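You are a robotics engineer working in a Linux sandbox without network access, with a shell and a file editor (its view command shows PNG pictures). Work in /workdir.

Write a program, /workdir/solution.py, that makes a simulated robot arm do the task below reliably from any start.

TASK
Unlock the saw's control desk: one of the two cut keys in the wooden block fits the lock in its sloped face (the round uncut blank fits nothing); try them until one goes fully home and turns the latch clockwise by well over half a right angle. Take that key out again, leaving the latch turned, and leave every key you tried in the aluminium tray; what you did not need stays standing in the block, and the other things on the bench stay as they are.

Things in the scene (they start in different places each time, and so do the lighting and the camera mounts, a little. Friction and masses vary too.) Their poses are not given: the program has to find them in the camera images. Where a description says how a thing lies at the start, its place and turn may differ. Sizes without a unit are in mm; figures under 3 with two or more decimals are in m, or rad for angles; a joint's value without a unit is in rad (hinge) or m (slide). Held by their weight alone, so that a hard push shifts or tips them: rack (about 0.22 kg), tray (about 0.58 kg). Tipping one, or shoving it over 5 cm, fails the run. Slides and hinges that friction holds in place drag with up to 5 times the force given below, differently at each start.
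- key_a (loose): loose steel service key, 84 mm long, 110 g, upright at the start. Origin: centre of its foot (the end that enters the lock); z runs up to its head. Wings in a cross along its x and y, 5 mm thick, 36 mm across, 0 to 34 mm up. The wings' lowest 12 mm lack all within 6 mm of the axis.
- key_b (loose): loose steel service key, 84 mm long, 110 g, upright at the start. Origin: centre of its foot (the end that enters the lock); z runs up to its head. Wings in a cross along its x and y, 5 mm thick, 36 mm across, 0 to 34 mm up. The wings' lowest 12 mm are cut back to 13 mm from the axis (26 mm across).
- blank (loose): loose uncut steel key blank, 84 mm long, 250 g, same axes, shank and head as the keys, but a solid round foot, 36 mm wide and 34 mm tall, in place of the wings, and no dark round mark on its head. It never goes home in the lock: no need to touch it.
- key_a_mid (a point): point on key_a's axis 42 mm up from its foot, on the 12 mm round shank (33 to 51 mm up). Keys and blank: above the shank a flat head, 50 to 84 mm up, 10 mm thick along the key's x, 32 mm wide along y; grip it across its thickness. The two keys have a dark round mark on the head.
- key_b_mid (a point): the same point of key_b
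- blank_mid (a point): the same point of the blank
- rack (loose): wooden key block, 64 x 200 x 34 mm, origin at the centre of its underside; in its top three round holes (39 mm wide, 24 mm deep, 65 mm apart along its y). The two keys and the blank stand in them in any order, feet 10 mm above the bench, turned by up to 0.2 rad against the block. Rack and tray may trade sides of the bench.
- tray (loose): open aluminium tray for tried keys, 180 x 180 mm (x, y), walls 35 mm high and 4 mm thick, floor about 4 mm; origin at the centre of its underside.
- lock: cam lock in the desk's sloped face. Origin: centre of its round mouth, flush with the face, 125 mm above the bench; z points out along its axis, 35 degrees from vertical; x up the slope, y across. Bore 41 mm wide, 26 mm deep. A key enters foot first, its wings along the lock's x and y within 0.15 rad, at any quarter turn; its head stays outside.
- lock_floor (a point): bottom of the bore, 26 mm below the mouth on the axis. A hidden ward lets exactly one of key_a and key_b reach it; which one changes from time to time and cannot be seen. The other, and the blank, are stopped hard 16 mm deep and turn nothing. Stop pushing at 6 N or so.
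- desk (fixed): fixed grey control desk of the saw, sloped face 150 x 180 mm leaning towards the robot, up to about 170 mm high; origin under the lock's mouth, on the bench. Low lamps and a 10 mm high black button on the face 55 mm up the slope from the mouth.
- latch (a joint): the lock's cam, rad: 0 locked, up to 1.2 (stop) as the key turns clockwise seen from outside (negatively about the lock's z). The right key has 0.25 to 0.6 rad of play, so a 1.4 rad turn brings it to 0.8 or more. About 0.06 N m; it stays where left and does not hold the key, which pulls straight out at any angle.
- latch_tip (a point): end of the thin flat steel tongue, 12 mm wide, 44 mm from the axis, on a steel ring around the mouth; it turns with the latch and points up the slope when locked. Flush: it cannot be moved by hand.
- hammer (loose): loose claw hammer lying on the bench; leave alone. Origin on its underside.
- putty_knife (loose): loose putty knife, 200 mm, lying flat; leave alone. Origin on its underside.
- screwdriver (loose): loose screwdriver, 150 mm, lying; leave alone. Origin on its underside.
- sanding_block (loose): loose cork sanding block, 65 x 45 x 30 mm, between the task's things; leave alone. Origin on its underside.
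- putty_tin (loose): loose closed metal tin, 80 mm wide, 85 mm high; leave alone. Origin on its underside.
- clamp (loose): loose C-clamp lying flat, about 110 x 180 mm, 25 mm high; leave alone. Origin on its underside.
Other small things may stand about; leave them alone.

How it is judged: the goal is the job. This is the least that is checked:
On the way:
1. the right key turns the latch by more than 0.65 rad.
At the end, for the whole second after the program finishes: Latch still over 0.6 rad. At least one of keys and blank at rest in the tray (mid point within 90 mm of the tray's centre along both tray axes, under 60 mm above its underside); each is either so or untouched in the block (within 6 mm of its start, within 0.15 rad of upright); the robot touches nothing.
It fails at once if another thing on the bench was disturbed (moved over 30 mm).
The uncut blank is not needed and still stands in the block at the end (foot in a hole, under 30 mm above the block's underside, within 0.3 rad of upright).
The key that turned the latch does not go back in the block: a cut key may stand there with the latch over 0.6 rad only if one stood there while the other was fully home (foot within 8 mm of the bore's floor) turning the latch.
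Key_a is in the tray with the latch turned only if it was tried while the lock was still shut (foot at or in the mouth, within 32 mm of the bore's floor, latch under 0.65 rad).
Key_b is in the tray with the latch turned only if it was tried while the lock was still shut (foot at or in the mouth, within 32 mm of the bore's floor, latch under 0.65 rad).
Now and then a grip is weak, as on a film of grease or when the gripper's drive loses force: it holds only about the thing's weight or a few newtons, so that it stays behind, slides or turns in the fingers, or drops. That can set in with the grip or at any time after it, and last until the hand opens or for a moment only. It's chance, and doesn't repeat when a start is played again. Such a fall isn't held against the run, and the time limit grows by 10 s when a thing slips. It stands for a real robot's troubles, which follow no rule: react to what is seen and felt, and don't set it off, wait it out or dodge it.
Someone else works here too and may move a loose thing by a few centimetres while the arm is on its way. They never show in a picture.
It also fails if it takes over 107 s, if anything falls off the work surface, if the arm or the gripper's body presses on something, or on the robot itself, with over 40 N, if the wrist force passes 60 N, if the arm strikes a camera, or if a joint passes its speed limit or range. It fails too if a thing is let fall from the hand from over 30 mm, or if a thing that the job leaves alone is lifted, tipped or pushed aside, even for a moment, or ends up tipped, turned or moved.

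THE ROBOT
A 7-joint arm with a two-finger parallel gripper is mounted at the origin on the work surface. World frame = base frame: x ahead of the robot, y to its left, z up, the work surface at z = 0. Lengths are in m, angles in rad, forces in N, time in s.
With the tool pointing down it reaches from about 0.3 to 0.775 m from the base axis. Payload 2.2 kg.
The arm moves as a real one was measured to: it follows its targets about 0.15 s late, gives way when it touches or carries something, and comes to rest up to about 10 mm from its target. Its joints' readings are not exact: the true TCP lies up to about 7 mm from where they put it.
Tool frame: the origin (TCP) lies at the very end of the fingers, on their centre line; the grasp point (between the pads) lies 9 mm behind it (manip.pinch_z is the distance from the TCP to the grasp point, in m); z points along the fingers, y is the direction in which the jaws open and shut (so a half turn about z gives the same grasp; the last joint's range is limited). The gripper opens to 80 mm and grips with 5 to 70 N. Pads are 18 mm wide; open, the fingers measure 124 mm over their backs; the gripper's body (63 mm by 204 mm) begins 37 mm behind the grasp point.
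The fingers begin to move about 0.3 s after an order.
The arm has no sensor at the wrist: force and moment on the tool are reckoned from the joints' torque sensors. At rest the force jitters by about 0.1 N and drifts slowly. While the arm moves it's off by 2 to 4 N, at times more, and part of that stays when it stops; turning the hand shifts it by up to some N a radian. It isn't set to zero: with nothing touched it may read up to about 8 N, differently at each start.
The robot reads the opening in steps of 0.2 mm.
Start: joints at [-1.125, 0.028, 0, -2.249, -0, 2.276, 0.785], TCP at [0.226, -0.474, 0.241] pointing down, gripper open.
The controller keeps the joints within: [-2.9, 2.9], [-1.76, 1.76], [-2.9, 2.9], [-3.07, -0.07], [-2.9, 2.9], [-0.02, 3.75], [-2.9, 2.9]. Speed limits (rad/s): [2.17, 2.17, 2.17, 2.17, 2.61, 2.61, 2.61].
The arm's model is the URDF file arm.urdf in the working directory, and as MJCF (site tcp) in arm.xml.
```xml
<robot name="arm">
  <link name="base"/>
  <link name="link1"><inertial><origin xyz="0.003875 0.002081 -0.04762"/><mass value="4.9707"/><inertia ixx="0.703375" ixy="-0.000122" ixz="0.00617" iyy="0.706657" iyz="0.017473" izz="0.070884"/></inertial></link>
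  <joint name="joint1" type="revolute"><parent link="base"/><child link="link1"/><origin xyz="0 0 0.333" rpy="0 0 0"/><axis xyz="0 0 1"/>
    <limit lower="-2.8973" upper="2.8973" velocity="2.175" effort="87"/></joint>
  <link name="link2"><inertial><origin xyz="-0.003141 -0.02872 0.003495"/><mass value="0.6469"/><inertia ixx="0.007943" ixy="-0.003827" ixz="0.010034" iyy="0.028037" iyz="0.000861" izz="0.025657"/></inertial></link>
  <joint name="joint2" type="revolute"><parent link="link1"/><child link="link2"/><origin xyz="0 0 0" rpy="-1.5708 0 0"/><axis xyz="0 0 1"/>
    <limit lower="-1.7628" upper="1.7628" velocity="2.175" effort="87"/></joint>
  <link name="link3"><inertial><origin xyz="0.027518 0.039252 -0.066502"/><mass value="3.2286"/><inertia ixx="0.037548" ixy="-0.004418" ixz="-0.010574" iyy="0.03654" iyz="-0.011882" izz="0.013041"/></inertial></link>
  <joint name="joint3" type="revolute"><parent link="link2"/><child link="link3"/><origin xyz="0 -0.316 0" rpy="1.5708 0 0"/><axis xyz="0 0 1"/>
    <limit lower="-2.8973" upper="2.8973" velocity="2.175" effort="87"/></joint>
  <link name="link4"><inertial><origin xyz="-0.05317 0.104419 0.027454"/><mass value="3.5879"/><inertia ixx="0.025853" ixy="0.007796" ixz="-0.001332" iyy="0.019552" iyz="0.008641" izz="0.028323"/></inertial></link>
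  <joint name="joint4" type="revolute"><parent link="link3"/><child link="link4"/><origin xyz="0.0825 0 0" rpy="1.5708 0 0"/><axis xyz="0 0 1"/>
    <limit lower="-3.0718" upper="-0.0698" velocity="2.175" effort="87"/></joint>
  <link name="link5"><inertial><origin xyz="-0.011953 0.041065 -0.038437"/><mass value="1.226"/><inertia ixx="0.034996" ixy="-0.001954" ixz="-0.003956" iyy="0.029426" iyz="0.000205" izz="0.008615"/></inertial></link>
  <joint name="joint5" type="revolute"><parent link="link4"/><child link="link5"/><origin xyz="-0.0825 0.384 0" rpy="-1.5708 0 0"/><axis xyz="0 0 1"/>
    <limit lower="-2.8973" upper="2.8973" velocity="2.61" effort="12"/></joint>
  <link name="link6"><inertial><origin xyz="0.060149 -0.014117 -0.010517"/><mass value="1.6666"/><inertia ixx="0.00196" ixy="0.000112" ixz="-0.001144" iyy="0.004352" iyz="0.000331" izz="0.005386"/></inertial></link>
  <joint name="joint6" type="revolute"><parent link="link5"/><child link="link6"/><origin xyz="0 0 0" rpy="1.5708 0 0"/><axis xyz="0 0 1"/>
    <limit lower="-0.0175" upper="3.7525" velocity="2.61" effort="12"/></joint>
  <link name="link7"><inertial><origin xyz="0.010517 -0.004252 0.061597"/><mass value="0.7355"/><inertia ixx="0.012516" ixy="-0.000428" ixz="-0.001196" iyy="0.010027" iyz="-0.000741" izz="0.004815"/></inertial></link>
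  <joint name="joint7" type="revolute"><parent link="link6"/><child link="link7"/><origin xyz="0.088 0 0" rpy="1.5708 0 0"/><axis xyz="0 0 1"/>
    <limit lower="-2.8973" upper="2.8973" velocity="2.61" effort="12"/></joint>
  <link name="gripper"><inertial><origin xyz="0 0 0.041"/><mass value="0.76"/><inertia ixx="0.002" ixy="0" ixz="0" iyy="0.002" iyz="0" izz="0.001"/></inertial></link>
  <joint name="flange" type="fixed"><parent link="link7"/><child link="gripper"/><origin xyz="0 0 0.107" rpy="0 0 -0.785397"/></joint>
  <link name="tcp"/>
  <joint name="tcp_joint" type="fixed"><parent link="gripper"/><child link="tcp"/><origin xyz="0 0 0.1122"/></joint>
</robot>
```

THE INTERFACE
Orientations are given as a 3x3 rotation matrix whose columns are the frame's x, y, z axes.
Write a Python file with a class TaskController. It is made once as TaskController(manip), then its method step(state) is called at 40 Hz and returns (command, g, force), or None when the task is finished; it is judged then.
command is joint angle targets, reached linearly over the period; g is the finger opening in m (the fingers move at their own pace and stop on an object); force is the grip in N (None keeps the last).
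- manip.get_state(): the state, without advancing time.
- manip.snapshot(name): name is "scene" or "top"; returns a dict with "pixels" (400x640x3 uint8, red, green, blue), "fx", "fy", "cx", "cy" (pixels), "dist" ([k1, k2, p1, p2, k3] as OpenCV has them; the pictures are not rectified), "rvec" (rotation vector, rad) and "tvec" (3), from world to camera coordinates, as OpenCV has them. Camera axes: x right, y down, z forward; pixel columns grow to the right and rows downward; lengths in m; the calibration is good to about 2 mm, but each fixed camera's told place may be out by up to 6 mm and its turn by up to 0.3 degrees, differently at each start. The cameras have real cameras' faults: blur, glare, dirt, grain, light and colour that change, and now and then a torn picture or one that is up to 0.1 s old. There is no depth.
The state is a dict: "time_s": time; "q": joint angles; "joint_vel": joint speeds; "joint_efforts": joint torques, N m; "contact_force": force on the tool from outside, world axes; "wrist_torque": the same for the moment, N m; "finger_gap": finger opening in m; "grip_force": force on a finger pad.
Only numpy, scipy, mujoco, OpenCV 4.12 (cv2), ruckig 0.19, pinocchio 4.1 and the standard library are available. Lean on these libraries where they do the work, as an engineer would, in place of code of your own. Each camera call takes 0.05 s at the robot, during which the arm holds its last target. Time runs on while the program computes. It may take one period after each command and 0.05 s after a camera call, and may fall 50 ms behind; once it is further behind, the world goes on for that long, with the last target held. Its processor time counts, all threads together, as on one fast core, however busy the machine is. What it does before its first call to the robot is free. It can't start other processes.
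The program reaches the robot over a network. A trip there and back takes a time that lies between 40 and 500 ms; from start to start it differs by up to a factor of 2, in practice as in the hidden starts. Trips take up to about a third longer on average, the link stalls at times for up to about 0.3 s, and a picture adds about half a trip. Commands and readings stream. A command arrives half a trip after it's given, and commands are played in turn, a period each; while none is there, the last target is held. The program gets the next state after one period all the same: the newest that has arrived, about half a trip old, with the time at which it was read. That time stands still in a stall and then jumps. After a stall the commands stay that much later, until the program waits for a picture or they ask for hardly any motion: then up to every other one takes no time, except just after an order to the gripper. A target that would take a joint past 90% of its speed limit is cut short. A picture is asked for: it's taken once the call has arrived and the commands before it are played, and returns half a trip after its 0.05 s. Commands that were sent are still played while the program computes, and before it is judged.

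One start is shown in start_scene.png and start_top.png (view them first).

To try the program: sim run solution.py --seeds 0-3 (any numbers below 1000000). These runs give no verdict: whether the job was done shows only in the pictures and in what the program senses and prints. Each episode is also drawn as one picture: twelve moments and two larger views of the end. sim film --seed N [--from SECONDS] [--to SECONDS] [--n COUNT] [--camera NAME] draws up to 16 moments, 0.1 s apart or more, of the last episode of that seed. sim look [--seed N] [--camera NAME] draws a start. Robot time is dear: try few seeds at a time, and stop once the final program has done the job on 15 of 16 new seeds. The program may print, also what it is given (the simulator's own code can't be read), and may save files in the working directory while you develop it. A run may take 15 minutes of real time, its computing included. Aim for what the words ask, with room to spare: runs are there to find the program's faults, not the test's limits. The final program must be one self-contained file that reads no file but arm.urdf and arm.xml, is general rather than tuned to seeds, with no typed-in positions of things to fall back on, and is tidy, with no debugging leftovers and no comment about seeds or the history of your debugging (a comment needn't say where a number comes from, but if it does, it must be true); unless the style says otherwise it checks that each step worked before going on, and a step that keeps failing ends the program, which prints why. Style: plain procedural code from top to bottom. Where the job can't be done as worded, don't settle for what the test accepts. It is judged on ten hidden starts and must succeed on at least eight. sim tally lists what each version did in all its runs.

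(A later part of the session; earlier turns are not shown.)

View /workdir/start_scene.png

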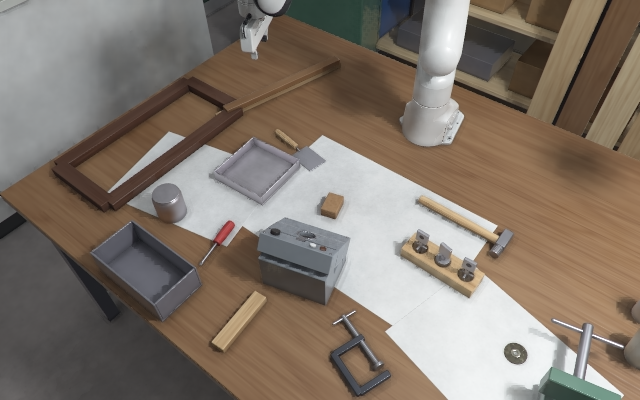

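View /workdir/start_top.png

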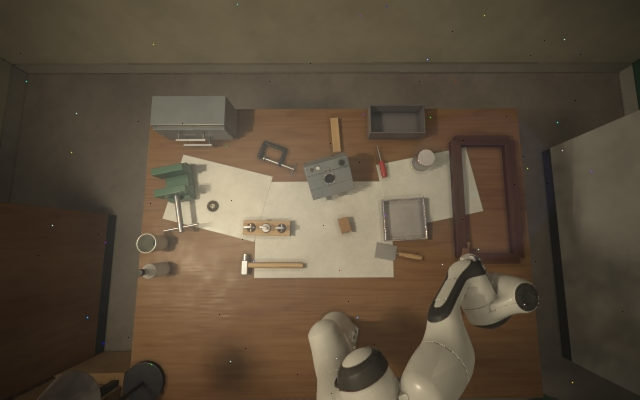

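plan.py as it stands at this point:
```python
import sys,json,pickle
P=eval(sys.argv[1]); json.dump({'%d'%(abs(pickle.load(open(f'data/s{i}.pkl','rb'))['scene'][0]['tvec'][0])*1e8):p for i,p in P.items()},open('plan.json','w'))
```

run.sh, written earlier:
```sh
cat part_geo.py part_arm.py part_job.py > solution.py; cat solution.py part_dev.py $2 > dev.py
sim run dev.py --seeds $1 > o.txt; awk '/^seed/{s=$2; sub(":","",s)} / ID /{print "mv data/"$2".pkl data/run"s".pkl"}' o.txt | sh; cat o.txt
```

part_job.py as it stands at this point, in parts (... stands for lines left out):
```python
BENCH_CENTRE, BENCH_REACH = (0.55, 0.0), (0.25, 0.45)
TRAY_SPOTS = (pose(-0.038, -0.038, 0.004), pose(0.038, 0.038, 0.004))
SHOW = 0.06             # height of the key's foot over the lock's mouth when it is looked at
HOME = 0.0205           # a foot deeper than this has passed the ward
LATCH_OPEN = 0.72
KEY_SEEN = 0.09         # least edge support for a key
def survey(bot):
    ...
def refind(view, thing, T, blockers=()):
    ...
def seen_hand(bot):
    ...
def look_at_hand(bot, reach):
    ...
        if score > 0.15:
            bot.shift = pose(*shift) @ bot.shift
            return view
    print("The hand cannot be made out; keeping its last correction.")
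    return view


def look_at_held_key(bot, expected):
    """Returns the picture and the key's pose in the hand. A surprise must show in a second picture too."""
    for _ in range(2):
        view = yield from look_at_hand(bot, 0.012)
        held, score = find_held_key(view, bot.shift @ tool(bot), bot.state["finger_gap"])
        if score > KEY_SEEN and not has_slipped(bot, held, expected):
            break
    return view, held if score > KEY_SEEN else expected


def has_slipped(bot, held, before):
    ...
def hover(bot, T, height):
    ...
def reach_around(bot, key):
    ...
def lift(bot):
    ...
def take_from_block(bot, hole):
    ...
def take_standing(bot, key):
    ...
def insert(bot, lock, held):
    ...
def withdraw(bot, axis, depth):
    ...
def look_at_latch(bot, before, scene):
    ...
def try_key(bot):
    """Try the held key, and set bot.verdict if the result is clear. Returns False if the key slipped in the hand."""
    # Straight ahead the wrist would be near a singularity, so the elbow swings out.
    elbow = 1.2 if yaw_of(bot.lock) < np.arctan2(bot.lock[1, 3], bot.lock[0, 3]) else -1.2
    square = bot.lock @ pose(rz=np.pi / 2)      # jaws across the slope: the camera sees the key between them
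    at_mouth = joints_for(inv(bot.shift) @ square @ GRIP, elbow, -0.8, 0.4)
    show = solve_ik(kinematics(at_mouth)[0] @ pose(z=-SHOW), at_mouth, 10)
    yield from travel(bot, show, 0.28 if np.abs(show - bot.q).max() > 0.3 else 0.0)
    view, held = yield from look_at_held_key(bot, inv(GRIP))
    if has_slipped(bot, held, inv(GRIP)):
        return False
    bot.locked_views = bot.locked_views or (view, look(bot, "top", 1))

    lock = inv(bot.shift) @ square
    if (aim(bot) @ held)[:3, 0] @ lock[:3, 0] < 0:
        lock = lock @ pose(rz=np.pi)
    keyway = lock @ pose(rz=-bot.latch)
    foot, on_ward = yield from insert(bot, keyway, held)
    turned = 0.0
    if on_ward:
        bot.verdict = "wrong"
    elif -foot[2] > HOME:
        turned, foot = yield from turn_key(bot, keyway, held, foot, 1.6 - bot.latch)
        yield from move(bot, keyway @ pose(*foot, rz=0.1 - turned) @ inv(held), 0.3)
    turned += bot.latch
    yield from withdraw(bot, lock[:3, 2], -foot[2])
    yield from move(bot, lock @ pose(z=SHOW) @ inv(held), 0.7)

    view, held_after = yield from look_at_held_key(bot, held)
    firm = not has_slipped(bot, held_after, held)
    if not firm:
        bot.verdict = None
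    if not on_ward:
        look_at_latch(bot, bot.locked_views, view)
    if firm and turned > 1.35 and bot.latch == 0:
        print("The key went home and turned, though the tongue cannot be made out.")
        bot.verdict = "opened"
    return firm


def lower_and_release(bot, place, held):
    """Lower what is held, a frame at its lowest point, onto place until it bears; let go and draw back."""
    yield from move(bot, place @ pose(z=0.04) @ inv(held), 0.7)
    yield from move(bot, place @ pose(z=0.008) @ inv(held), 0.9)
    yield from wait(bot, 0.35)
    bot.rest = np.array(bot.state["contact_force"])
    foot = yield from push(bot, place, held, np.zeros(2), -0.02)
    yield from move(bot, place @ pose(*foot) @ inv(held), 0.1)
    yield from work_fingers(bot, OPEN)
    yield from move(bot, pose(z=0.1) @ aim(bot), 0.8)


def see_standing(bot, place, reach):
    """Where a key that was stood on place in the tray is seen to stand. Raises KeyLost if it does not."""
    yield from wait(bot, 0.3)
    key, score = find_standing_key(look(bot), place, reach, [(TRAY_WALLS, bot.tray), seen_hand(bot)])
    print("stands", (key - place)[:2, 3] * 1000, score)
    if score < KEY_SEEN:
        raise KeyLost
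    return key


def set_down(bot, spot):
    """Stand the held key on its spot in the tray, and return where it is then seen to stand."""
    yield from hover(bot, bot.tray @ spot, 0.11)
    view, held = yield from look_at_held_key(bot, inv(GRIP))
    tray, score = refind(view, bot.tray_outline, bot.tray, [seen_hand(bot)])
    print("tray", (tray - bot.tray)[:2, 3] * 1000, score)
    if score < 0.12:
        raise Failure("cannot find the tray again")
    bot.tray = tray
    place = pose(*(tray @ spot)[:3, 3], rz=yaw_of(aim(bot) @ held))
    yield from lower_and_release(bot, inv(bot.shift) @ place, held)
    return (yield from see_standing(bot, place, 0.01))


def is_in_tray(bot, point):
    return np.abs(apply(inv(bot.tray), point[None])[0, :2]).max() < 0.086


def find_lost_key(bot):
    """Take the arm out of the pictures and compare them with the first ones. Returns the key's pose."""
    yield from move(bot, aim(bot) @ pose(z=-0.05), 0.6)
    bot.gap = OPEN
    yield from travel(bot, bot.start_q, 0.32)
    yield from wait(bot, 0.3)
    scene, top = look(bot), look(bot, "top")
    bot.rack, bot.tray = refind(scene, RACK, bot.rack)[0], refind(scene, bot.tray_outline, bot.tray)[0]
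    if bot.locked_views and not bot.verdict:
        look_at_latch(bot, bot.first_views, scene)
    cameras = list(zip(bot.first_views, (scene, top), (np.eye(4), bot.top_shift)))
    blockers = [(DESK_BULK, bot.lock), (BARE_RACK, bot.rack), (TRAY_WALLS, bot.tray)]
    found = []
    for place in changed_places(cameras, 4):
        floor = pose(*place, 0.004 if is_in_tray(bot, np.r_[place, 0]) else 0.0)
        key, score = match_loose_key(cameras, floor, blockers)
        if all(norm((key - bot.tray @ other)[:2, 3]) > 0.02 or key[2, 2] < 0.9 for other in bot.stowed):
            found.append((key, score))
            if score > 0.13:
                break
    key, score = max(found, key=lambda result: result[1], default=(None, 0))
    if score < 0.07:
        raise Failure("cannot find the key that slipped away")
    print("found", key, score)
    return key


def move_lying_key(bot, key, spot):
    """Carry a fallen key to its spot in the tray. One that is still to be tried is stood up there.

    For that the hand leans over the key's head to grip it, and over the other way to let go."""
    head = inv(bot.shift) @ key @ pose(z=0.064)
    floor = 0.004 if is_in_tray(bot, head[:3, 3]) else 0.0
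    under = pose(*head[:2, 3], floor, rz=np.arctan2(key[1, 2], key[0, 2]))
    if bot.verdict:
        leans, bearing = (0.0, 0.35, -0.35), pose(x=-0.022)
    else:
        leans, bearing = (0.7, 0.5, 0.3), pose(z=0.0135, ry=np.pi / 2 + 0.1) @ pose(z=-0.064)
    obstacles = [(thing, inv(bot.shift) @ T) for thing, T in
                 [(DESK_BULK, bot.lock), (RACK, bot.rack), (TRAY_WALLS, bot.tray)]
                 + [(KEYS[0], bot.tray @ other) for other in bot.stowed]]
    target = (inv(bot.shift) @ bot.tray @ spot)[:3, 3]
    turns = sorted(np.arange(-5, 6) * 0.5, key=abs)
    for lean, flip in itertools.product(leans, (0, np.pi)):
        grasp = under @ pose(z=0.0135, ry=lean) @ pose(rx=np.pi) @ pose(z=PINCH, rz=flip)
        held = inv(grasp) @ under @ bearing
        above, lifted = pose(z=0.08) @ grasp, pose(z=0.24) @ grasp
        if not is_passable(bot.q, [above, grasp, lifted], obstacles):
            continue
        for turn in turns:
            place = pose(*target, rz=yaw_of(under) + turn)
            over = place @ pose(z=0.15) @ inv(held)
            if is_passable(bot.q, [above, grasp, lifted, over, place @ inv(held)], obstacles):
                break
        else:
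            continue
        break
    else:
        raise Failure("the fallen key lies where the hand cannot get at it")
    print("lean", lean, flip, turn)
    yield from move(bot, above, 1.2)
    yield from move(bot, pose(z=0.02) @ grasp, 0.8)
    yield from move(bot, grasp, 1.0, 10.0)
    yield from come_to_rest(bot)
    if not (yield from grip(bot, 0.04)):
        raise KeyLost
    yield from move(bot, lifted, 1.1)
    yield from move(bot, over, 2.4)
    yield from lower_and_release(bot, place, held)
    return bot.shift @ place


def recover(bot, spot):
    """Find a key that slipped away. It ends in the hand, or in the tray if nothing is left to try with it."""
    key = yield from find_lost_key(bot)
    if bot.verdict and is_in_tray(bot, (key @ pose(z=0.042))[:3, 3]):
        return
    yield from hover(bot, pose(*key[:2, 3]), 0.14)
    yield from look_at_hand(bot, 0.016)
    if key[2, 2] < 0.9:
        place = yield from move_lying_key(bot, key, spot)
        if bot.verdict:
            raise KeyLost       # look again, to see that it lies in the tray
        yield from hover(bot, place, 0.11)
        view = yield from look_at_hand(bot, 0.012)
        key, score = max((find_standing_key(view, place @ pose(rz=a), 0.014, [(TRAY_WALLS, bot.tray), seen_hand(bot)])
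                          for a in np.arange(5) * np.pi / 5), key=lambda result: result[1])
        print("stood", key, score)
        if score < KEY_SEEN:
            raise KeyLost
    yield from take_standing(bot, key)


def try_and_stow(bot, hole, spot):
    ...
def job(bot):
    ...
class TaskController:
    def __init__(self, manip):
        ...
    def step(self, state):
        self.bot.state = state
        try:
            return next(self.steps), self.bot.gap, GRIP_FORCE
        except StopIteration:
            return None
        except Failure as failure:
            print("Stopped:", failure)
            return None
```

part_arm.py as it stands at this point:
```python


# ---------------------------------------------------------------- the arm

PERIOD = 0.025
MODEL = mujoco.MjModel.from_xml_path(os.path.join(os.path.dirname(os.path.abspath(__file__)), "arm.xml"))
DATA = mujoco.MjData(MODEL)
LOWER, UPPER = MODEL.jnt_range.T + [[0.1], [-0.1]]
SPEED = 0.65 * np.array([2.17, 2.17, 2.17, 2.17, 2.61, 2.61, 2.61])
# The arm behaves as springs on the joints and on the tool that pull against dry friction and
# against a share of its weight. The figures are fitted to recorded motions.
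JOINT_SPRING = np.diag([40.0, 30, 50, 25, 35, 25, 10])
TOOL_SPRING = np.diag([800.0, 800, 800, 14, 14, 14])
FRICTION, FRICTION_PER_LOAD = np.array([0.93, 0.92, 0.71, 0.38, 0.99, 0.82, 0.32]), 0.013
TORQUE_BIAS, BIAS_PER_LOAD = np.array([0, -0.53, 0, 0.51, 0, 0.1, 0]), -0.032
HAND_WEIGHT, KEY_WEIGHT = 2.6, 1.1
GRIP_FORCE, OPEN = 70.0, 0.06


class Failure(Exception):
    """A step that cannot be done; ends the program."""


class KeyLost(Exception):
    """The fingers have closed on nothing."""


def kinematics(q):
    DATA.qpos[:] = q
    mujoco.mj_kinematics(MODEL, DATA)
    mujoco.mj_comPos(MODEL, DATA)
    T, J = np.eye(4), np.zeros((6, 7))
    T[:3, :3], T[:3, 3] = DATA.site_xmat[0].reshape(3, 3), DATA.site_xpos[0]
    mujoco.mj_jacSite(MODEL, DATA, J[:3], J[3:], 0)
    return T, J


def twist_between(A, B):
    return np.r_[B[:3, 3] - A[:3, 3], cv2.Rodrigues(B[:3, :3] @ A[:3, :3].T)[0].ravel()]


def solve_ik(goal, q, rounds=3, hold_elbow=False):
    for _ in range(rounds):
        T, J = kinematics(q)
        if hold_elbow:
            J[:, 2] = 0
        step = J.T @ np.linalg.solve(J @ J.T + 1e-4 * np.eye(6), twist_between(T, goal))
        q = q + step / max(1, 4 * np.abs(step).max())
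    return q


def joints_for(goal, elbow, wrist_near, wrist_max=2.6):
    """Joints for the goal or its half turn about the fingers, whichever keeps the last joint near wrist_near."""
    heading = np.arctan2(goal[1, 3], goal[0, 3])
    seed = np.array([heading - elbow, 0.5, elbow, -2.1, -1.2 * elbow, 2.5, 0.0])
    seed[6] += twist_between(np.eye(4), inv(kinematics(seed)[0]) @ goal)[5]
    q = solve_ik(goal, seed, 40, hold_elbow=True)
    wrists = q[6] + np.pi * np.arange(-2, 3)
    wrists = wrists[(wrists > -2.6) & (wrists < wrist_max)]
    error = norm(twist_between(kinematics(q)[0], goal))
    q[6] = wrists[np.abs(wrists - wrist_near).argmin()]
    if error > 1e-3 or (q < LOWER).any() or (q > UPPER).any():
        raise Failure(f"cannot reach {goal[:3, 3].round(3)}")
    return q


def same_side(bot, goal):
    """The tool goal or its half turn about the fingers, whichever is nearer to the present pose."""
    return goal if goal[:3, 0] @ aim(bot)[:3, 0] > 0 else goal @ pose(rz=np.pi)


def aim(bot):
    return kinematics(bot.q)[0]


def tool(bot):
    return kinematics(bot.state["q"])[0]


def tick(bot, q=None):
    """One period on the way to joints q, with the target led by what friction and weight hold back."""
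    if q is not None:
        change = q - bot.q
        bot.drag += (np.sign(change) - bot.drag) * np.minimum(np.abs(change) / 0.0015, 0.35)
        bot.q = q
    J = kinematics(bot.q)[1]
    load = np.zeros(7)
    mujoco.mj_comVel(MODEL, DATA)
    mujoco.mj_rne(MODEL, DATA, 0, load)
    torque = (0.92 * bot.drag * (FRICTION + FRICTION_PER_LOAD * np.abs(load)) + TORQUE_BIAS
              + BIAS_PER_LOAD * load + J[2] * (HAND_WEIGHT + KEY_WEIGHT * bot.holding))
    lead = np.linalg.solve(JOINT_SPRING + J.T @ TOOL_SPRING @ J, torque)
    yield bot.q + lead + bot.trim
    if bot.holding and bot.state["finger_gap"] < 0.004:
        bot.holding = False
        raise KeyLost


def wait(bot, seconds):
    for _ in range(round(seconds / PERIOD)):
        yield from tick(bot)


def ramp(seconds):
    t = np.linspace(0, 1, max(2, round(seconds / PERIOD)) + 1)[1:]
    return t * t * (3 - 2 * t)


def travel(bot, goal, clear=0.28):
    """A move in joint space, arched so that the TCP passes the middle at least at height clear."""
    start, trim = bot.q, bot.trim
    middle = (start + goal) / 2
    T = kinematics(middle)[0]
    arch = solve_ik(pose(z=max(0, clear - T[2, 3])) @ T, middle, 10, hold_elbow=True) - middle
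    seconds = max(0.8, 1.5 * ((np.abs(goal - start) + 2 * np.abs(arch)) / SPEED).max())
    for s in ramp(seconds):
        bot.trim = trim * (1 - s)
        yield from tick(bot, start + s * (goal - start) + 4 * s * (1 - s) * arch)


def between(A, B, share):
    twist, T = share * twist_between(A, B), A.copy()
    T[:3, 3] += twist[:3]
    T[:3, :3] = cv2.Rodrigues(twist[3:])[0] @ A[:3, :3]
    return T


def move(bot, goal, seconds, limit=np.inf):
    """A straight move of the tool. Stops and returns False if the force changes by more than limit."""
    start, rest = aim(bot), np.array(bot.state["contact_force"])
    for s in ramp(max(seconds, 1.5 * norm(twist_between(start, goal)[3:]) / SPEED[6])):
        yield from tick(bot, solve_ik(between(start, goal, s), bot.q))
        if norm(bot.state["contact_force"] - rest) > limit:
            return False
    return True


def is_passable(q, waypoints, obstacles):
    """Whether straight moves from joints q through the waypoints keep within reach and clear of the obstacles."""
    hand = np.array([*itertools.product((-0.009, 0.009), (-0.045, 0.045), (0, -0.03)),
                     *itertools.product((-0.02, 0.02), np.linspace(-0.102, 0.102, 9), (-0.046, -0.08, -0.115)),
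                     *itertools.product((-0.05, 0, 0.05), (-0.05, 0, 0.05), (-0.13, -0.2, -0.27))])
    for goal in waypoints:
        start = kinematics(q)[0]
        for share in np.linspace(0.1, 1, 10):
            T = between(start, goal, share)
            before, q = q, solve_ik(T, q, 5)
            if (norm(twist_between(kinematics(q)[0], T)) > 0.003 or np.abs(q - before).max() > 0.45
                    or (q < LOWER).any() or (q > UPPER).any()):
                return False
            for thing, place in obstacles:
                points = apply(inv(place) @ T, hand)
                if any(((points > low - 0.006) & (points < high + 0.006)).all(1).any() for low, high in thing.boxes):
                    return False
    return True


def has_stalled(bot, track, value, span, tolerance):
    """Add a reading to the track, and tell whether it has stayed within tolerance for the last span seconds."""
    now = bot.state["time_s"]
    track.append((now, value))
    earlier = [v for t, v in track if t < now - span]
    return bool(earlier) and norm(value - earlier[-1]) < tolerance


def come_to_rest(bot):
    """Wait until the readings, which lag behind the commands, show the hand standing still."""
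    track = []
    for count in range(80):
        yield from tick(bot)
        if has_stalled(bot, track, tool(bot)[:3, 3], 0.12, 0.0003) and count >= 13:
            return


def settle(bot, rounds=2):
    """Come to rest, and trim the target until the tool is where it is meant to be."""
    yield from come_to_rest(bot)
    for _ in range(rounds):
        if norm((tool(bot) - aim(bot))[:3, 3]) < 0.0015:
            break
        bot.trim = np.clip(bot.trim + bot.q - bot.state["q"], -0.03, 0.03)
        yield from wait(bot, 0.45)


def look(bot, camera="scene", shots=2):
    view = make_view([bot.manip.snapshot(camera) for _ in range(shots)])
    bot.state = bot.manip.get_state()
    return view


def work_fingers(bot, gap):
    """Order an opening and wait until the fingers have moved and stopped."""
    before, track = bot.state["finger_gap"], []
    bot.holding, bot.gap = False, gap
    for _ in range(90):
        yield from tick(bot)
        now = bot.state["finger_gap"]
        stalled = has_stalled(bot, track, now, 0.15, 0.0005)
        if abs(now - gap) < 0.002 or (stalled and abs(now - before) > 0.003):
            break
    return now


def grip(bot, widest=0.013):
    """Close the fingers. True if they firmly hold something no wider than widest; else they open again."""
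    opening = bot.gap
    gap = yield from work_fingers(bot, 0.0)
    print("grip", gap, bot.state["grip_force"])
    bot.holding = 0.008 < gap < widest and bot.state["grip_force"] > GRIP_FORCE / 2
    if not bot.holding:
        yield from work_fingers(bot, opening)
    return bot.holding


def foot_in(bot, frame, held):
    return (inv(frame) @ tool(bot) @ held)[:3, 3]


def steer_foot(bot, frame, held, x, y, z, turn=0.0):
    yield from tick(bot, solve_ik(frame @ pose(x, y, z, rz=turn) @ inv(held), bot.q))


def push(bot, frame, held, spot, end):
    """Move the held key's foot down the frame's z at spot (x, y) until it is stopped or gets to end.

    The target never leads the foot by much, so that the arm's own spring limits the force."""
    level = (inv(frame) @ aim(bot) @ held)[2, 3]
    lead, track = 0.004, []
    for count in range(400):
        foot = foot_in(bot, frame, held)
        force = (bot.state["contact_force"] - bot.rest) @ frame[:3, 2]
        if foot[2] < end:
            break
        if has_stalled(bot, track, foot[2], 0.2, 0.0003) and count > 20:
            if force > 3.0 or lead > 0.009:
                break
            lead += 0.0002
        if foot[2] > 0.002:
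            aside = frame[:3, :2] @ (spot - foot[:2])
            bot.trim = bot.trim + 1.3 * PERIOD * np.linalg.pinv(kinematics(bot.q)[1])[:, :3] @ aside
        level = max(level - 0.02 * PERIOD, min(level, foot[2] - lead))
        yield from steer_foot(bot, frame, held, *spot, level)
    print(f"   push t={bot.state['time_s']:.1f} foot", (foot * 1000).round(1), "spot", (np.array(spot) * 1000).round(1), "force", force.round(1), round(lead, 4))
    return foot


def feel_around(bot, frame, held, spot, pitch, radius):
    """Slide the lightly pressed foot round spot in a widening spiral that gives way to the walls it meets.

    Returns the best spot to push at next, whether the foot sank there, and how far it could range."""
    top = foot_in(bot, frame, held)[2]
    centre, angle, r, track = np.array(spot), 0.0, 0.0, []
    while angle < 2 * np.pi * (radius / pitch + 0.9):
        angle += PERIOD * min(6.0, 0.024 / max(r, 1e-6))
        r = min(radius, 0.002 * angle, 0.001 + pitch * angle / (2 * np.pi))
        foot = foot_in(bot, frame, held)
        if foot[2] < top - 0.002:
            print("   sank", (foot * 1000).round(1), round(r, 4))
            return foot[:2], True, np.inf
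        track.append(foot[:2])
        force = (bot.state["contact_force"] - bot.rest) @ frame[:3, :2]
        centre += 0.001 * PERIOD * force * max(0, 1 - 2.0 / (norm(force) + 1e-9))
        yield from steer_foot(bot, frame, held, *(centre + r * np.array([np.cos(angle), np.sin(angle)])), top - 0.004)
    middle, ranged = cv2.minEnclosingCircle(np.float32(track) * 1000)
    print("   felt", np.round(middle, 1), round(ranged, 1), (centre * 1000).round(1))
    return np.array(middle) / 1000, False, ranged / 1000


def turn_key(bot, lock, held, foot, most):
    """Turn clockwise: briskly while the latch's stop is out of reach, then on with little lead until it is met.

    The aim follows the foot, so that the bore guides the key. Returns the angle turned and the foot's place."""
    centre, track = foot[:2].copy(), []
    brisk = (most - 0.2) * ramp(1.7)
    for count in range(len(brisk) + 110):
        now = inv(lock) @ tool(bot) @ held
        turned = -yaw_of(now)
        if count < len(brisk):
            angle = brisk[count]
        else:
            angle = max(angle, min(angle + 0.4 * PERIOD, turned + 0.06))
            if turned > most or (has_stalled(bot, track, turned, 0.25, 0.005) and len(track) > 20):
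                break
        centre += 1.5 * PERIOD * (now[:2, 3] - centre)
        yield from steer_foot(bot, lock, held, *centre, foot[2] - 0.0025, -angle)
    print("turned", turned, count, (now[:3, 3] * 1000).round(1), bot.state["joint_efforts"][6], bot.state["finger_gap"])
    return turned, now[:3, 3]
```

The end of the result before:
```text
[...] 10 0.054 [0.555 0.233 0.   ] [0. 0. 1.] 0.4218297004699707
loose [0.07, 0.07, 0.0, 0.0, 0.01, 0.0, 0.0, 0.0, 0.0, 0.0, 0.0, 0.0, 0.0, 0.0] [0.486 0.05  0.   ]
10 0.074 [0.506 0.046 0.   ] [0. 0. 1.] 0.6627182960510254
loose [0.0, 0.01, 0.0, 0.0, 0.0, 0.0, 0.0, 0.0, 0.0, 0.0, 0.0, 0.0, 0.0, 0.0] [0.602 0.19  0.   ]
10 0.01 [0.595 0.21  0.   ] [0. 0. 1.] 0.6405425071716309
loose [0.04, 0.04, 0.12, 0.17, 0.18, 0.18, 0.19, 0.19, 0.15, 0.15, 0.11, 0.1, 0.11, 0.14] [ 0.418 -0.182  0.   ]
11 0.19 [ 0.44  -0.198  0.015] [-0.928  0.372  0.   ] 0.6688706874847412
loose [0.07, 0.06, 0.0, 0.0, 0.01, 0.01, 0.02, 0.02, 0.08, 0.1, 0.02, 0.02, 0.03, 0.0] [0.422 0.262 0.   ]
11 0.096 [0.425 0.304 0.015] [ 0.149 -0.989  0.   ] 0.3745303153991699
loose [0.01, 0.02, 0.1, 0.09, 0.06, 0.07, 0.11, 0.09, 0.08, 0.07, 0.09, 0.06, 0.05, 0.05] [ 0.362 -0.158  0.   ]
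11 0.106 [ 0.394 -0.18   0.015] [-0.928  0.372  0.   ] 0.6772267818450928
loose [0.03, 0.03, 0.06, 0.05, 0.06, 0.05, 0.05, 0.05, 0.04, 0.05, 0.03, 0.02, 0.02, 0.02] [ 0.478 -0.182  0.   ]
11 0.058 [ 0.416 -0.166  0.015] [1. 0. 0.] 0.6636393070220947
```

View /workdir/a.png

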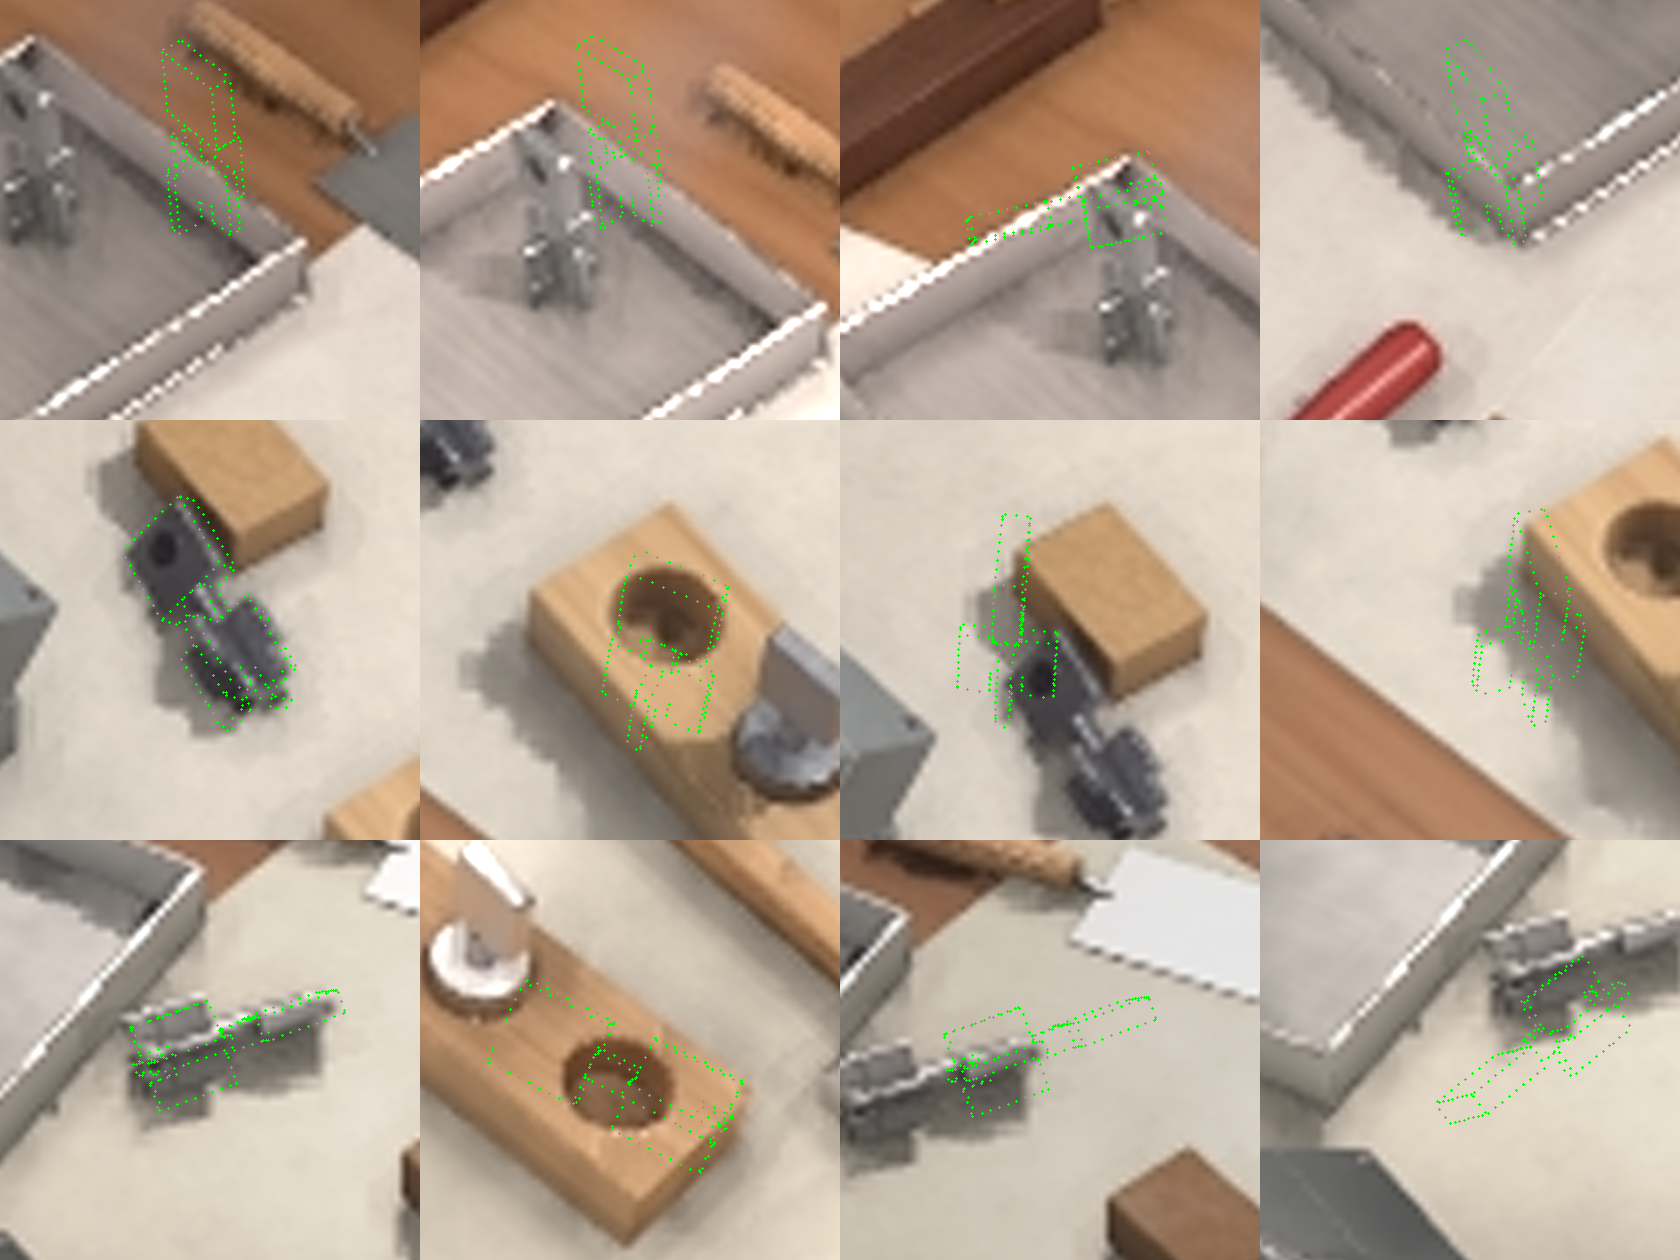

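```bash
cd /workdir; python - <<'E'
s=open('part_job.py').read()
a=s.index('def look_at_held_key'); b=s.index('def hover')
s=s[:a]+'''def differs(held, expected):
    change = twist_between(expected, held)
    return norm(change[:3]) > 0.009 or norm(change[3:]) > 0.14


def look_at_held_key(bot):
    """Update bot.held, the key's pose in the hand. Returns the picture, and whether the grip has held firm.

    A surprise counts only if it shows clearly, and in a second picture too."""
    firm = False
    for _ in range(2):
        view = yield from look_at_hand(bot, 0.012)
        held, score = find_held_key(view, bot.shift @ tool(bot), bot.state["finger_gap"])
        firm = score > KEY_SEEN and not differs(held, bot.held)
        if firm:
            break
    if firm or score > 0.16:
        bot.held = held
    return view, firm and bot.state["grip_force"] > GRIP_FORCE / 2


'''+s[b:]
s=s.replace('''    view, held = yield from look_at_held_key(bot, inv(GRIP))
    if has_slipped(bot, held, inv(GRIP)):
        return False
''','''    view, firm = yield from look_at_held_key(bot)
    held = bot.held
    if not firm or differs(held, inv(GRIP)):
        return False
''').replace('''    view, held_after = yield from look_at_held_key(bot, held)
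    firm = not has_slipped(bot, held_after, held)
''','''    view, firm = yield from look_at_held_key(bot)
''').replace('''    view, held = yield from look_at_held_key(bot, inv(GRIP))
    tray''','''    view, firm = yield from look_at_held_key(bot)
    tray''').replace('''yaw_of(aim(bot) @ held))
    yield from lower_and_release(bot, inv(bot.shift) @ place, held)
    return (yield from see_standing(bot, place, 0.01))''','''yaw_of(aim(bot) @ bot.held))
    margin = 0.008 if firm and not differs(bot.held, inv(GRIP)) else 0.025
    yield from lower_and_release(bot, inv(bot.shift) @ place, bot.held, margin)
    return (yield from see_standing(bot, place, 0.014))''')
s=s.replace("def lower_and_release(bot, place, held):","def lower_and_release(bot, place, held, margin):").replace('''onto place until it bears; let go and draw back."""
    yield from move(bot, place @ pose(z=0.04) @ inv(held), 0.7)
    yield from move(bot, place @ pose(z=0.008) @ inv(held), 0.9)''','''onto place until it bears; let go and draw back.

    The last margin of the way is done by feel."""
    yield from move(bot, place @ pose(z=margin + 0.03) @ inv(held), 0.7)
    yield from move(bot, place @ pose(z=margin) @ inv(held), 0.9)''').replace("np.zeros(2), -0.02)","np.zeros(2), -0.035)")
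s=s.replace("def find_lost_key(bot):","def find_lost_key(bot, spot):").replace("find_lost_key(bot)\n","find_lost_key(bot, spot)\n")
s=s.replace('''    found = []
    for place in changed_places(cameras, 4):
''','''    places = [place for place in changed_places(cameras, 5)
              if (np.abs(apply(inv(bot.rack), np.r_[place, 0][None])[0, :2]) > (0.04, 0.11)).any()]
    places.insert(1, (bot.tray @ spot)[:2, 3])
    found = []
    for place in places:
''').replace("if score < 0.07:\n        raise Failure(\"cannot find the key","if score < KEY_SEEN:\n        raise Failure(\"cannot find the key").replace("if score > 0.13:\n                break","if score > 0.14:\n                break")
a=s.index('def move_lying_key'); b=s.index('def recover')
s=s[:a]+'''def plan_lying_grasp(bot, key, spot):
    """Choose a grasp of a fallen key, and a turn for it on its spot in the tray, that the hand has room for.

    A key that is still to be tried must be stood up: the hand leans over its head to grip it,
    and over the other way to let go. Returns the grasp, the key's bearing in the hand and its place."""
    obstacles = [(DESK_BULK, bot.lock), (RACK, bot.rack), (TRAY_WALLS, bot.tray)]
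    obstacles += [(KEYS[0], bot.tray @ other) for other in bot.stowed]
    obstacles = [(thing, inv(bot.shift) @ T) for thing, T in obstacles]
    floor = 0.004 if is_in_tray(bot, key[:3, 3]) else 0.0
    heading = np.arctan2(key[1, 2], key[0, 2])
    target = (inv(bot.shift) @ bot.tray @ spot @ pose(*(-0.4 * spot[:2, 3] * bool(bot.verdict))))[:3, 3]
    ends, leans = ((0.064, 0.02), (0.0, 0.35, -0.35)) if bot.verdict else ((0.064,), (0.7, 0.5, 0.3))
    for skew, lean, end, flip in itertools.product((0, 0.35, -0.35), leans, ends, (0, np.pi)):
        under = pose(*(inv(bot.shift) @ key @ pose(z=end))[:2, 3], floor, rz=heading + skew)
        grasp = under @ pose(z=0.0135, ry=lean) @ pose(rx=np.pi) @ pose(z=PINCH, rz=flip)
        bearing = pose(x=0.042 - end) if bot.verdict else pose(z=0.0135, ry=np.pi / 2 + 0.1) @ pose(z=-end)
        held = inv(grasp) @ under @ bearing
        lifted = passage(bot.q, [pose(z=0.08) @ grasp, grasp, pose(z=0.24) @ grasp], obstacles)
        for turn in sorted(np.arange(-5, 6) * 0.5, key=abs) if lifted is not None else ():
            place = pose(*target, rz=heading + turn)
            if passage(lifted, [place @ pose(z=0.15) @ inv(held), place @ inv(held)], obstacles) is not None:
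                print("lean", skew, lean, end, flip, turn)
                return grasp, held, place
    raise Failure("the fallen key lies where the hand cannot get at it")


def move_lying_key(bot, key, spot):
    """Carry a fallen key to its spot in the tray, and return the place where it was let go."""
    grasp, held, place = plan_lying_grasp(bot, key, spot)
    bot.gap = 0.05
    yield from move(bot, pose(z=0.08) @ grasp, 1.2)
    yield from move(bot, pose(z=0.02) @ grasp, 0.8)
    yield from move(bot, grasp, 1.0, 10.0)
    yield from come_to_rest(bot)
    if not (yield from grip(bot, 0.04)):
        raise KeyLost
    yield from move(bot, pose(z=0.24) @ grasp, 1.1)
    yield from move(bot, place @ pose(z=0.15) @ inv(held), 2.4)
    yield from lower_and_release(bot, place, held, 0.014)
    return bot.shift @ place


'''+s[b:]
open('part_job.py','w').write(s)
s=open('part_arm.py').read()
s=s.replace('''def is_passable(q, waypoints, obstacles):
    """Whether straight moves from joints q through the waypoints keep within reach and clear of the obstacles."""''','''def passage(q, waypoints, obstacles):
    """The joints after straight moves from q through the waypoints, or None if out of reach or blocked."""''').replace("(-0.045, 0.045), (0, -0.03)","(-0.038, 0.038), (0, -0.03)")
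a=s.index("def passage"); b=s.index("def has_stalled")
s=s[:a]+s[a:b].replace("return False","return None").replace("return True","return q")+s[b:]
s=s.replace('''    if not bot.holding:
        yield from work_fingers(bot, opening)''','''    bot.held = inv(GRIP)
    if not bot.holding:
        yield from work_fingers(bot, opening)''')
open('part_arm.py','w').write(s)
E
python plan.py "{14:['try_key travel',8,.02,70,16],9:['withdraw',0,.016,70,32],15:['try_key travel',38,.02,70,16],11:['set_down travel',12,.02,70,16], 8:['try_key insert push',20,0,5,400], 10:['try_key travel',0,.0102,70,14]}"; sh run.sh 8-11 inj.py | grep -v -e survey -e ' ID ' -e 'rack '; sh run.sh 14-15 inj.py | grep -v -e survey -e ' ID ' -e 'rack '
```

```text
seed 8: ran (68.37 s, 2.31 s of it while the program computed)
  peaks (forces smoothed over 0.04 s; joint_speed as a share of its limit): {'wrist_N': 12.79, 'joint_speed': 0.65}; upsets: ['tray was moved 16 mm at 27.9 s']
  printed:
    hand t=4.8 [ 4.4 -1. ] 0.28
    grip 0.00968 69.89829897880554
    hand t=13.9 [3.9 1.3] 0.34
    held key 0 [-0.7 -2.1] [0.26, 0.21] [-0.002 -0.002  0.03 ] 0.26
    INJECT 15.8917 ['try_key insert push', 20, 0, 5, 400]
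       push t=18.8 foot [  0.2   0.8 -18.8] spot [0. 0.] force 5.2 0.004
       felt [-1.3  4.4] 3.9 [-1.5  0.6]
       push t=22.3 foot [ -2.1   6.5 -19.7] spot [-1.3  4.4] force 9.7 0.004
    hand t=25.2 [4.6 1.7] 0.36
    held key 0 [-4.9  2.1] [0.24, 0.19] [-0.005  0.002 -0.01 ] 0.24
    hand t=29.1 [5.  4.8] 0.23
    held key 0 [-2.1  3.7] [0.23, 0.2] [-0.004  0.004  0.04 ] 0.23
    tray [ 8.612 12.446] 0.2840773
       push t=32.3 foot [0.9 1.9 1.9] spot [0. 0.] force 3.2 0.004
    stands [-1.561 -1.437] 0.28948486
    The key slipped in the fingers; gripping it afresh.
    grip 0.00968 69.95774745941162
    hand t=44.4 [3.7 1.4] 0.35
    held key 0 [ 0.4 -3.9] [0.26, 0.2] [ 0.001 -0.004 -0.01 ] 0.25
       push t=49.4 foot [  0.3  -0.4 -24.3] spot [0. 0.] force 8.3 0.004
    turned 1.6010229286747557 158 [ -3.7   1.4 -24.2] 0.7092261701131435 0.00968
    hand t=57.2 [3.6 1.5] 0.34
    held key 0 [ 0.5 -4.1] [0.24, 0.2] [-0.001 -0.004  0.04 ] 0.24
    latch 1.23 0.83
    hand t=60.9 [4.2 4.4] 0.28
    held key 0 [ 1.3 -2.3] [0.19, 0.18] [ 0.005 -0.002 -0.06 ] 0.18
    tray [-0.519  3.714] 0.27430117
       push t=64.2 foot [-0.1  0.2  1. ] spot [0. 0.] force 3.1 0.0042
    stands [-2.081 -1.915] 0.27506533
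    Key 1 is in the tray: opened.
seed 9: ran (32.85 s, 3.48 s of it while the program computed)
  peaks (forces smoothed over 0.04 s; joint_speed as a share of its limit): {'wrist_N': 10.32, 'joint_speed': 0.65}
  printed:
    hand t=4.9 [-4.1  3.1] 0.28
    grip 0.00968 69.26785469055176
    hand t=14.0 [-1.6  8.1] 0.3
    held key 0 [-2.7 -3.2] [0.27, 0.24] [ 0.    -0.003 -0.08 ] 0.28
       push t=19.1 foot [  0.5   0.  -24.4] spot [0. 0.] force 6.3 0.004
    turned 1.6026400614948817 141 [ -2.6   2.7 -24.3] 0.5009578018110045 0.00968
    INJECT 22.9417 ['withdraw', 0, 0.016, 70, 32]
    The key is not where it should be; looking for it.
    latch 1.23 0.46
    loose [0.04, 0.04, 0.01, 0.01, 0.05, 0.05, 0.02, 0.02, 0.03, 0.03, 0.05, 0.08, 0.07, 0.07] [ 0.554 -0.034  0.   ]
    loose [0.0, 0.0, 0.0, 0.0, 0.0, 0.0, 0.0, 0.0, 0.0, 0.0, 0.0, 0.0, 0.0, 0.0] [ 0.444 -0.347  0.004]
    loose [0.0, 0.0, 0.0, 0.0, 0.0, 0.0, 0.0, 0.0, 0.0, 0.0, 0.0, 0.0, 0.0, 0.0] [0.67  0.038 0.   ]
    loose [0.02, 0.02, 0.01, 0.0, 0.0, 0.0, 0.01, 0.0, 0.0, 0.0, 0.03, 0.0, 0.0, 0.0] [ 0.61 -0.01  0.  ]
    Stopped: cannot find the key that slipped away
seed 10: ran (19.06 s, 1.94 s of it while the program computed)
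  peaks (forces smoothed over 0.04 s; joint_speed as a share of its limit): {'wrist_N': 3.19, 'joint_speed': 0.65}
  printed:
    hand t=4.4 [0.6 5.6] 0.33
    grip 0.00968 69.6323311328888
    INJECT 9.9917 ['try_key travel', 0, 0.0102, 70, 14]
    The key is not where it should be; looking for it.
    loose [0.09, 0.1, 0.13, 0.14, 0.09, 0.1, 0.15, 0.19, 0.11, 0.12, 0.16, 0.18, 0.11, 0.13] [0.446 0.186 0.   ]
    found [[ 0.707 -0.707  0.011  0.439]
     [-0.008  0.008  1.     0.154]
     [-0.707 -0.707  0.     0.015]
     [ 0.     0.     0.     1.   ]] 0.19348813839782475
    hand t=17.6 [1.4 6.1] 0.34
    Stopped: the fallen key lies where the hand cannot get at it
seed 11: ran (59.23 s, 6.02 s of it while the program computed)
  peaks (forces smoothed over 0.04 s; joint_speed as a share of its limit): {'wrist_N': 5.94, 'joint_speed': 0.65}
  printed:
    hand t=4.8 [-6.4 -4.5] 0.28
    grip 0.00968 69.8866617679596
    hand t=14.0 [-4.8 -1.9] 0.36
    held key 0 [1.7 4.2] [0.24, 0.19] [ 0.003  0.004 -0.03 ] 0.25
       push t=19.1 foot [  0.4   0.1 -25.1] spot [0. 0.] force 5.0 0.004
    turned 1.601793183688776 146 [  1.7  -4.  -25.2] 0.579282657437316 0.00968
    hand t=26.4 [-5.2 -2.1] 0.34
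    held key 0 [2.5 4.8] [0.23, 0.18] [ 0.004  0.005 -0.03 ] 0.24
    latch 1.2 0.89
    INJECT 27.1583 ['set_down travel', 12, 0.02, 70, 16]
    The key is not where it should be; looking for it.
    loose [0.08, 0.07, 0.15, 0.15, 0.12, 0.14, 0.13, 0.13, 0.11, 0.12, 0.11, 0.12, 0.11, 0.1] [ 0.45  -0.138  0.   ]
    found [[-0.58  -0.58  -0.572  0.461]
     [-0.405 -0.405  0.82  -0.166]
     [-0.707  0.707  0.     0.015]
     [ 0.     0.     0.     1.   ]] 0.14899012126486946
    hand t=35.9 [-3.  -0.1] 0.27
    lean 0 0.0 0.064 0 0.0
    grip 0.00968 69.80911374092102
       push t=47.7 foot [-0.7 -0.2  0.9] spot [0. 0.] force 5.1 0.004
    The key is not where it should be; looking for it.
    loose [0.04, 0.04, 0.04, 0.02, 0.03, 0.02, 0.04, 0.03, 0.04, 0.03, 0.05, 0.04, 0.07, 0.06] [ 0.45  -0.33   0.004]
    loose [0.03, 0.03, 0.04, 0.02, 0.03, 0.02, 0.02, 0.03, 0.04, 0.03, 0.03, 0.04, 0.06, 0.06] [ 0.43  -0.354  0.004]
    loose [0.0, 0.0, 0.02, 0.02, 0.0, 0.0, 0.01, 0.0, 0.0, 0.0, 0.0, 0.0, 0.0, 0.0] [ 0.454 -0.39   0.004]
    loose [0.04, 0.03, 0.02, 0.0, 0.01, 0.01, 0.02, 0.01, 0.01, 0.0, 0.0, 0.0, 0.02, 0.01] [ 0.402 -0.294  0.004]
    loose [0.0, 0.0, 0.0, 0.0, 0.03, 0.0, 0.03, 0.04, 0.02, 0.0, 0.0, 0.0, 0.03, 0.02] [ 0.506 -0.354  0.004]
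    Stopped: cannot find the key that slipped away
seed 8 drawn, picture: /workdir/pics/film_53_8.png
seed 9 drawn, picture: /workdir/pics/film_53_9.png
seed 10 drawn, picture: /workdir/pics/film_53_10.png
seed 11 drawn, picture: /workdir/pics/film_53_11.png
4 run
seed 14: ran (21.27 s, 1.84 s of it while the program computed)
  peaks (forces smoothed over 0.04 s; joint_speed as a share of its limit): {'wrist_N': 3.04, 'joint_speed': 0.64}
  printed:
    hand t=5.1 [ 2.7 12.7] 0.3
    grip 0.00968 69.7635018825531
    INJECT 11.0333 ['try_key travel', 8, 0.02, 70, 16]
    The key is not where it should be; looking for it.
    loose [0.09, 0.09, 0.21, 0.22, 0.07, 0.07, 0.1, 0.1, 0.12, 0.17, 0.11, 0.08, 0.04, 0.04] [ 0.57  -0.122  0.   ]
    found [[-0.555 -0.555 -0.62   0.613]
     [-0.439 -0.439  0.784 -0.173]
     [-0.707  0.707  0.     0.015]
     [ 0.     0.     0.     1.   ]] 0.22495034652627424
    hand t=19.8 [ 1.9 12.4] 0.29
    Stopped: the fallen key lies where the hand cannot get at it
seed 15: ran (85.88 s, 6.82 s of it while the program computed)
  peaks (forces smoothed over 0.04 s; joint_speed as a share of its limit): {'wrist_N': 8.02, 'joint_speed': 0.86}
  printed:
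    hand t=4.6 [-8.8  6.4] 0.27
    grip 0.00968 69.06080961227417
    INJECT 11.175 ['try_key travel', 38, 0.02, 70, 16]
    The key is not where it should be; looking for it.
    loose [0.0, 0.0, 0.0, 0.0, 0.02, 0.02, 0.03, 0.03, 0.05, 0.05, 0.12, 0.11, 0.11, 0.11] [ 0.322 -0.082  0.   ]
    loose [0.0, 0.0, 0.0, 0.0, 0.0, 0.0, 0.0, 0.0, 0.0, 0.0, 0.0, 0.0, 0.0, 0.0] [ 0.419 -0.359  0.004]
    loose [0.05, 0.05, 0.1, 0.11, 0.1, 0.11, 0.12, 0.13, 0.12, 0.13, 0.07, 0.08, 0.08, 0.06] [ 0.382 -0.086  0.   ]
    found [[ 0.     0.     1.     0.341]
     [-0.707  0.707  0.    -0.09 ]
     [-0.707 -0.707  0.     0.015]
     [ 0.     0.     0.     1.   ]] 0.1280915520773643
    hand t=21.8 [1. 9.] 0.32
    lean 0 0.5 0.064 0 0.5
    grip 0.0017599999999999998 0.0
    The key is not where it should be; looking for it.
    loose [0.0, 0.0, 0.0, 0.0, 0.02, 0.03, 0.03, 0.03, 0.06, 0.06, 0.13, 0.12, 0.11, 0.1] [ 0.322 -0.082  0.   ]
    loose [0.0, 0.0, 0.0, 0.0, 0.0, 0.0, 0.0, 0.0, 0.0, 0.0, 0.0, 0.0, 0.0, 0.0] [ 0.419 -0.359  0.004]
    loose [0.05, 0.04, 0.1, 0.11, 0.1, 0.11, 0.11, 0.13, 0.11, 0.13, 0.07, 0.07, 0.09, 0.05] [ 0.382 -0.086  0.   ]
    found [[-0.246 -0.1    0.964  0.292]
     [-0.025  0.995  0.097 -0.1  ]
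     [-0.969  0.    -0.247  0.025]
     [ 0.     0.     0.     1.   ]] 0.12692878550767442
    hand t=35.0 [2.  9.2] 0.37
    lean 0 0.7 0.064 0 0.0
    grip 0.010384 68.7825815438191
       push t=46.8 foot [ 0.8 -0.2 -7.9] spot [0. 0.] force 3.9 0.004
    hand t=51.3 [ 2.1 14.7] 0.29
    stood [[-0.243 -0.97   0.     0.423]
     [ 0.97  -0.243  0.    -0.353]
     [ 0.     0.     1.     0.004]
     [ 0.     0.     0.     1.   ]] 0.14738433
    grip 0.00968 69.84158635139465
    hand t=60.5 [-2.1  5.1] 0.31
    held key 0 [ 2.  -1.1] [0.22, 0.19] [ 0.002 -0.001  0.01 ] 0.23
       push t=66.2 foot [  0.2   0.5 -26.6] spot [0. 0.] force 9.7 0.004
    turned 1.6002461701831086 151 [  1.8  -4.6 -26.8] 0.7767008483603334 0.00968
    hand t=73.8 [-2.2  5.3] 0.3
    held key 0 [ 2.8 -1. ] [0.23, 0.18] [ 0.003 -0.001  0.   ] 0.23
    latch 1.1 0.56
    hand t=77.9 [ 0.5 13.9] 0.3
    held key 1 [-2.1 -0.3] [0.14, 0.15] [-0.002 -0.001 -0.01 ] 0.15
    tray [0. 0.] 0.51839066
       push t=81.7 foot [-0.  -0.2  0.7] spot [0. 0.] force 3.2 0.0068
    stands [2.225 3.1  ] 0.17282102
    Key 1 is in the tray: opened.
seed 14 drawn, picture: /workdir/pics/film_55_14.png
seed 15 drawn, picture: /workdir/pics/film_55_15.png
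2 run
```

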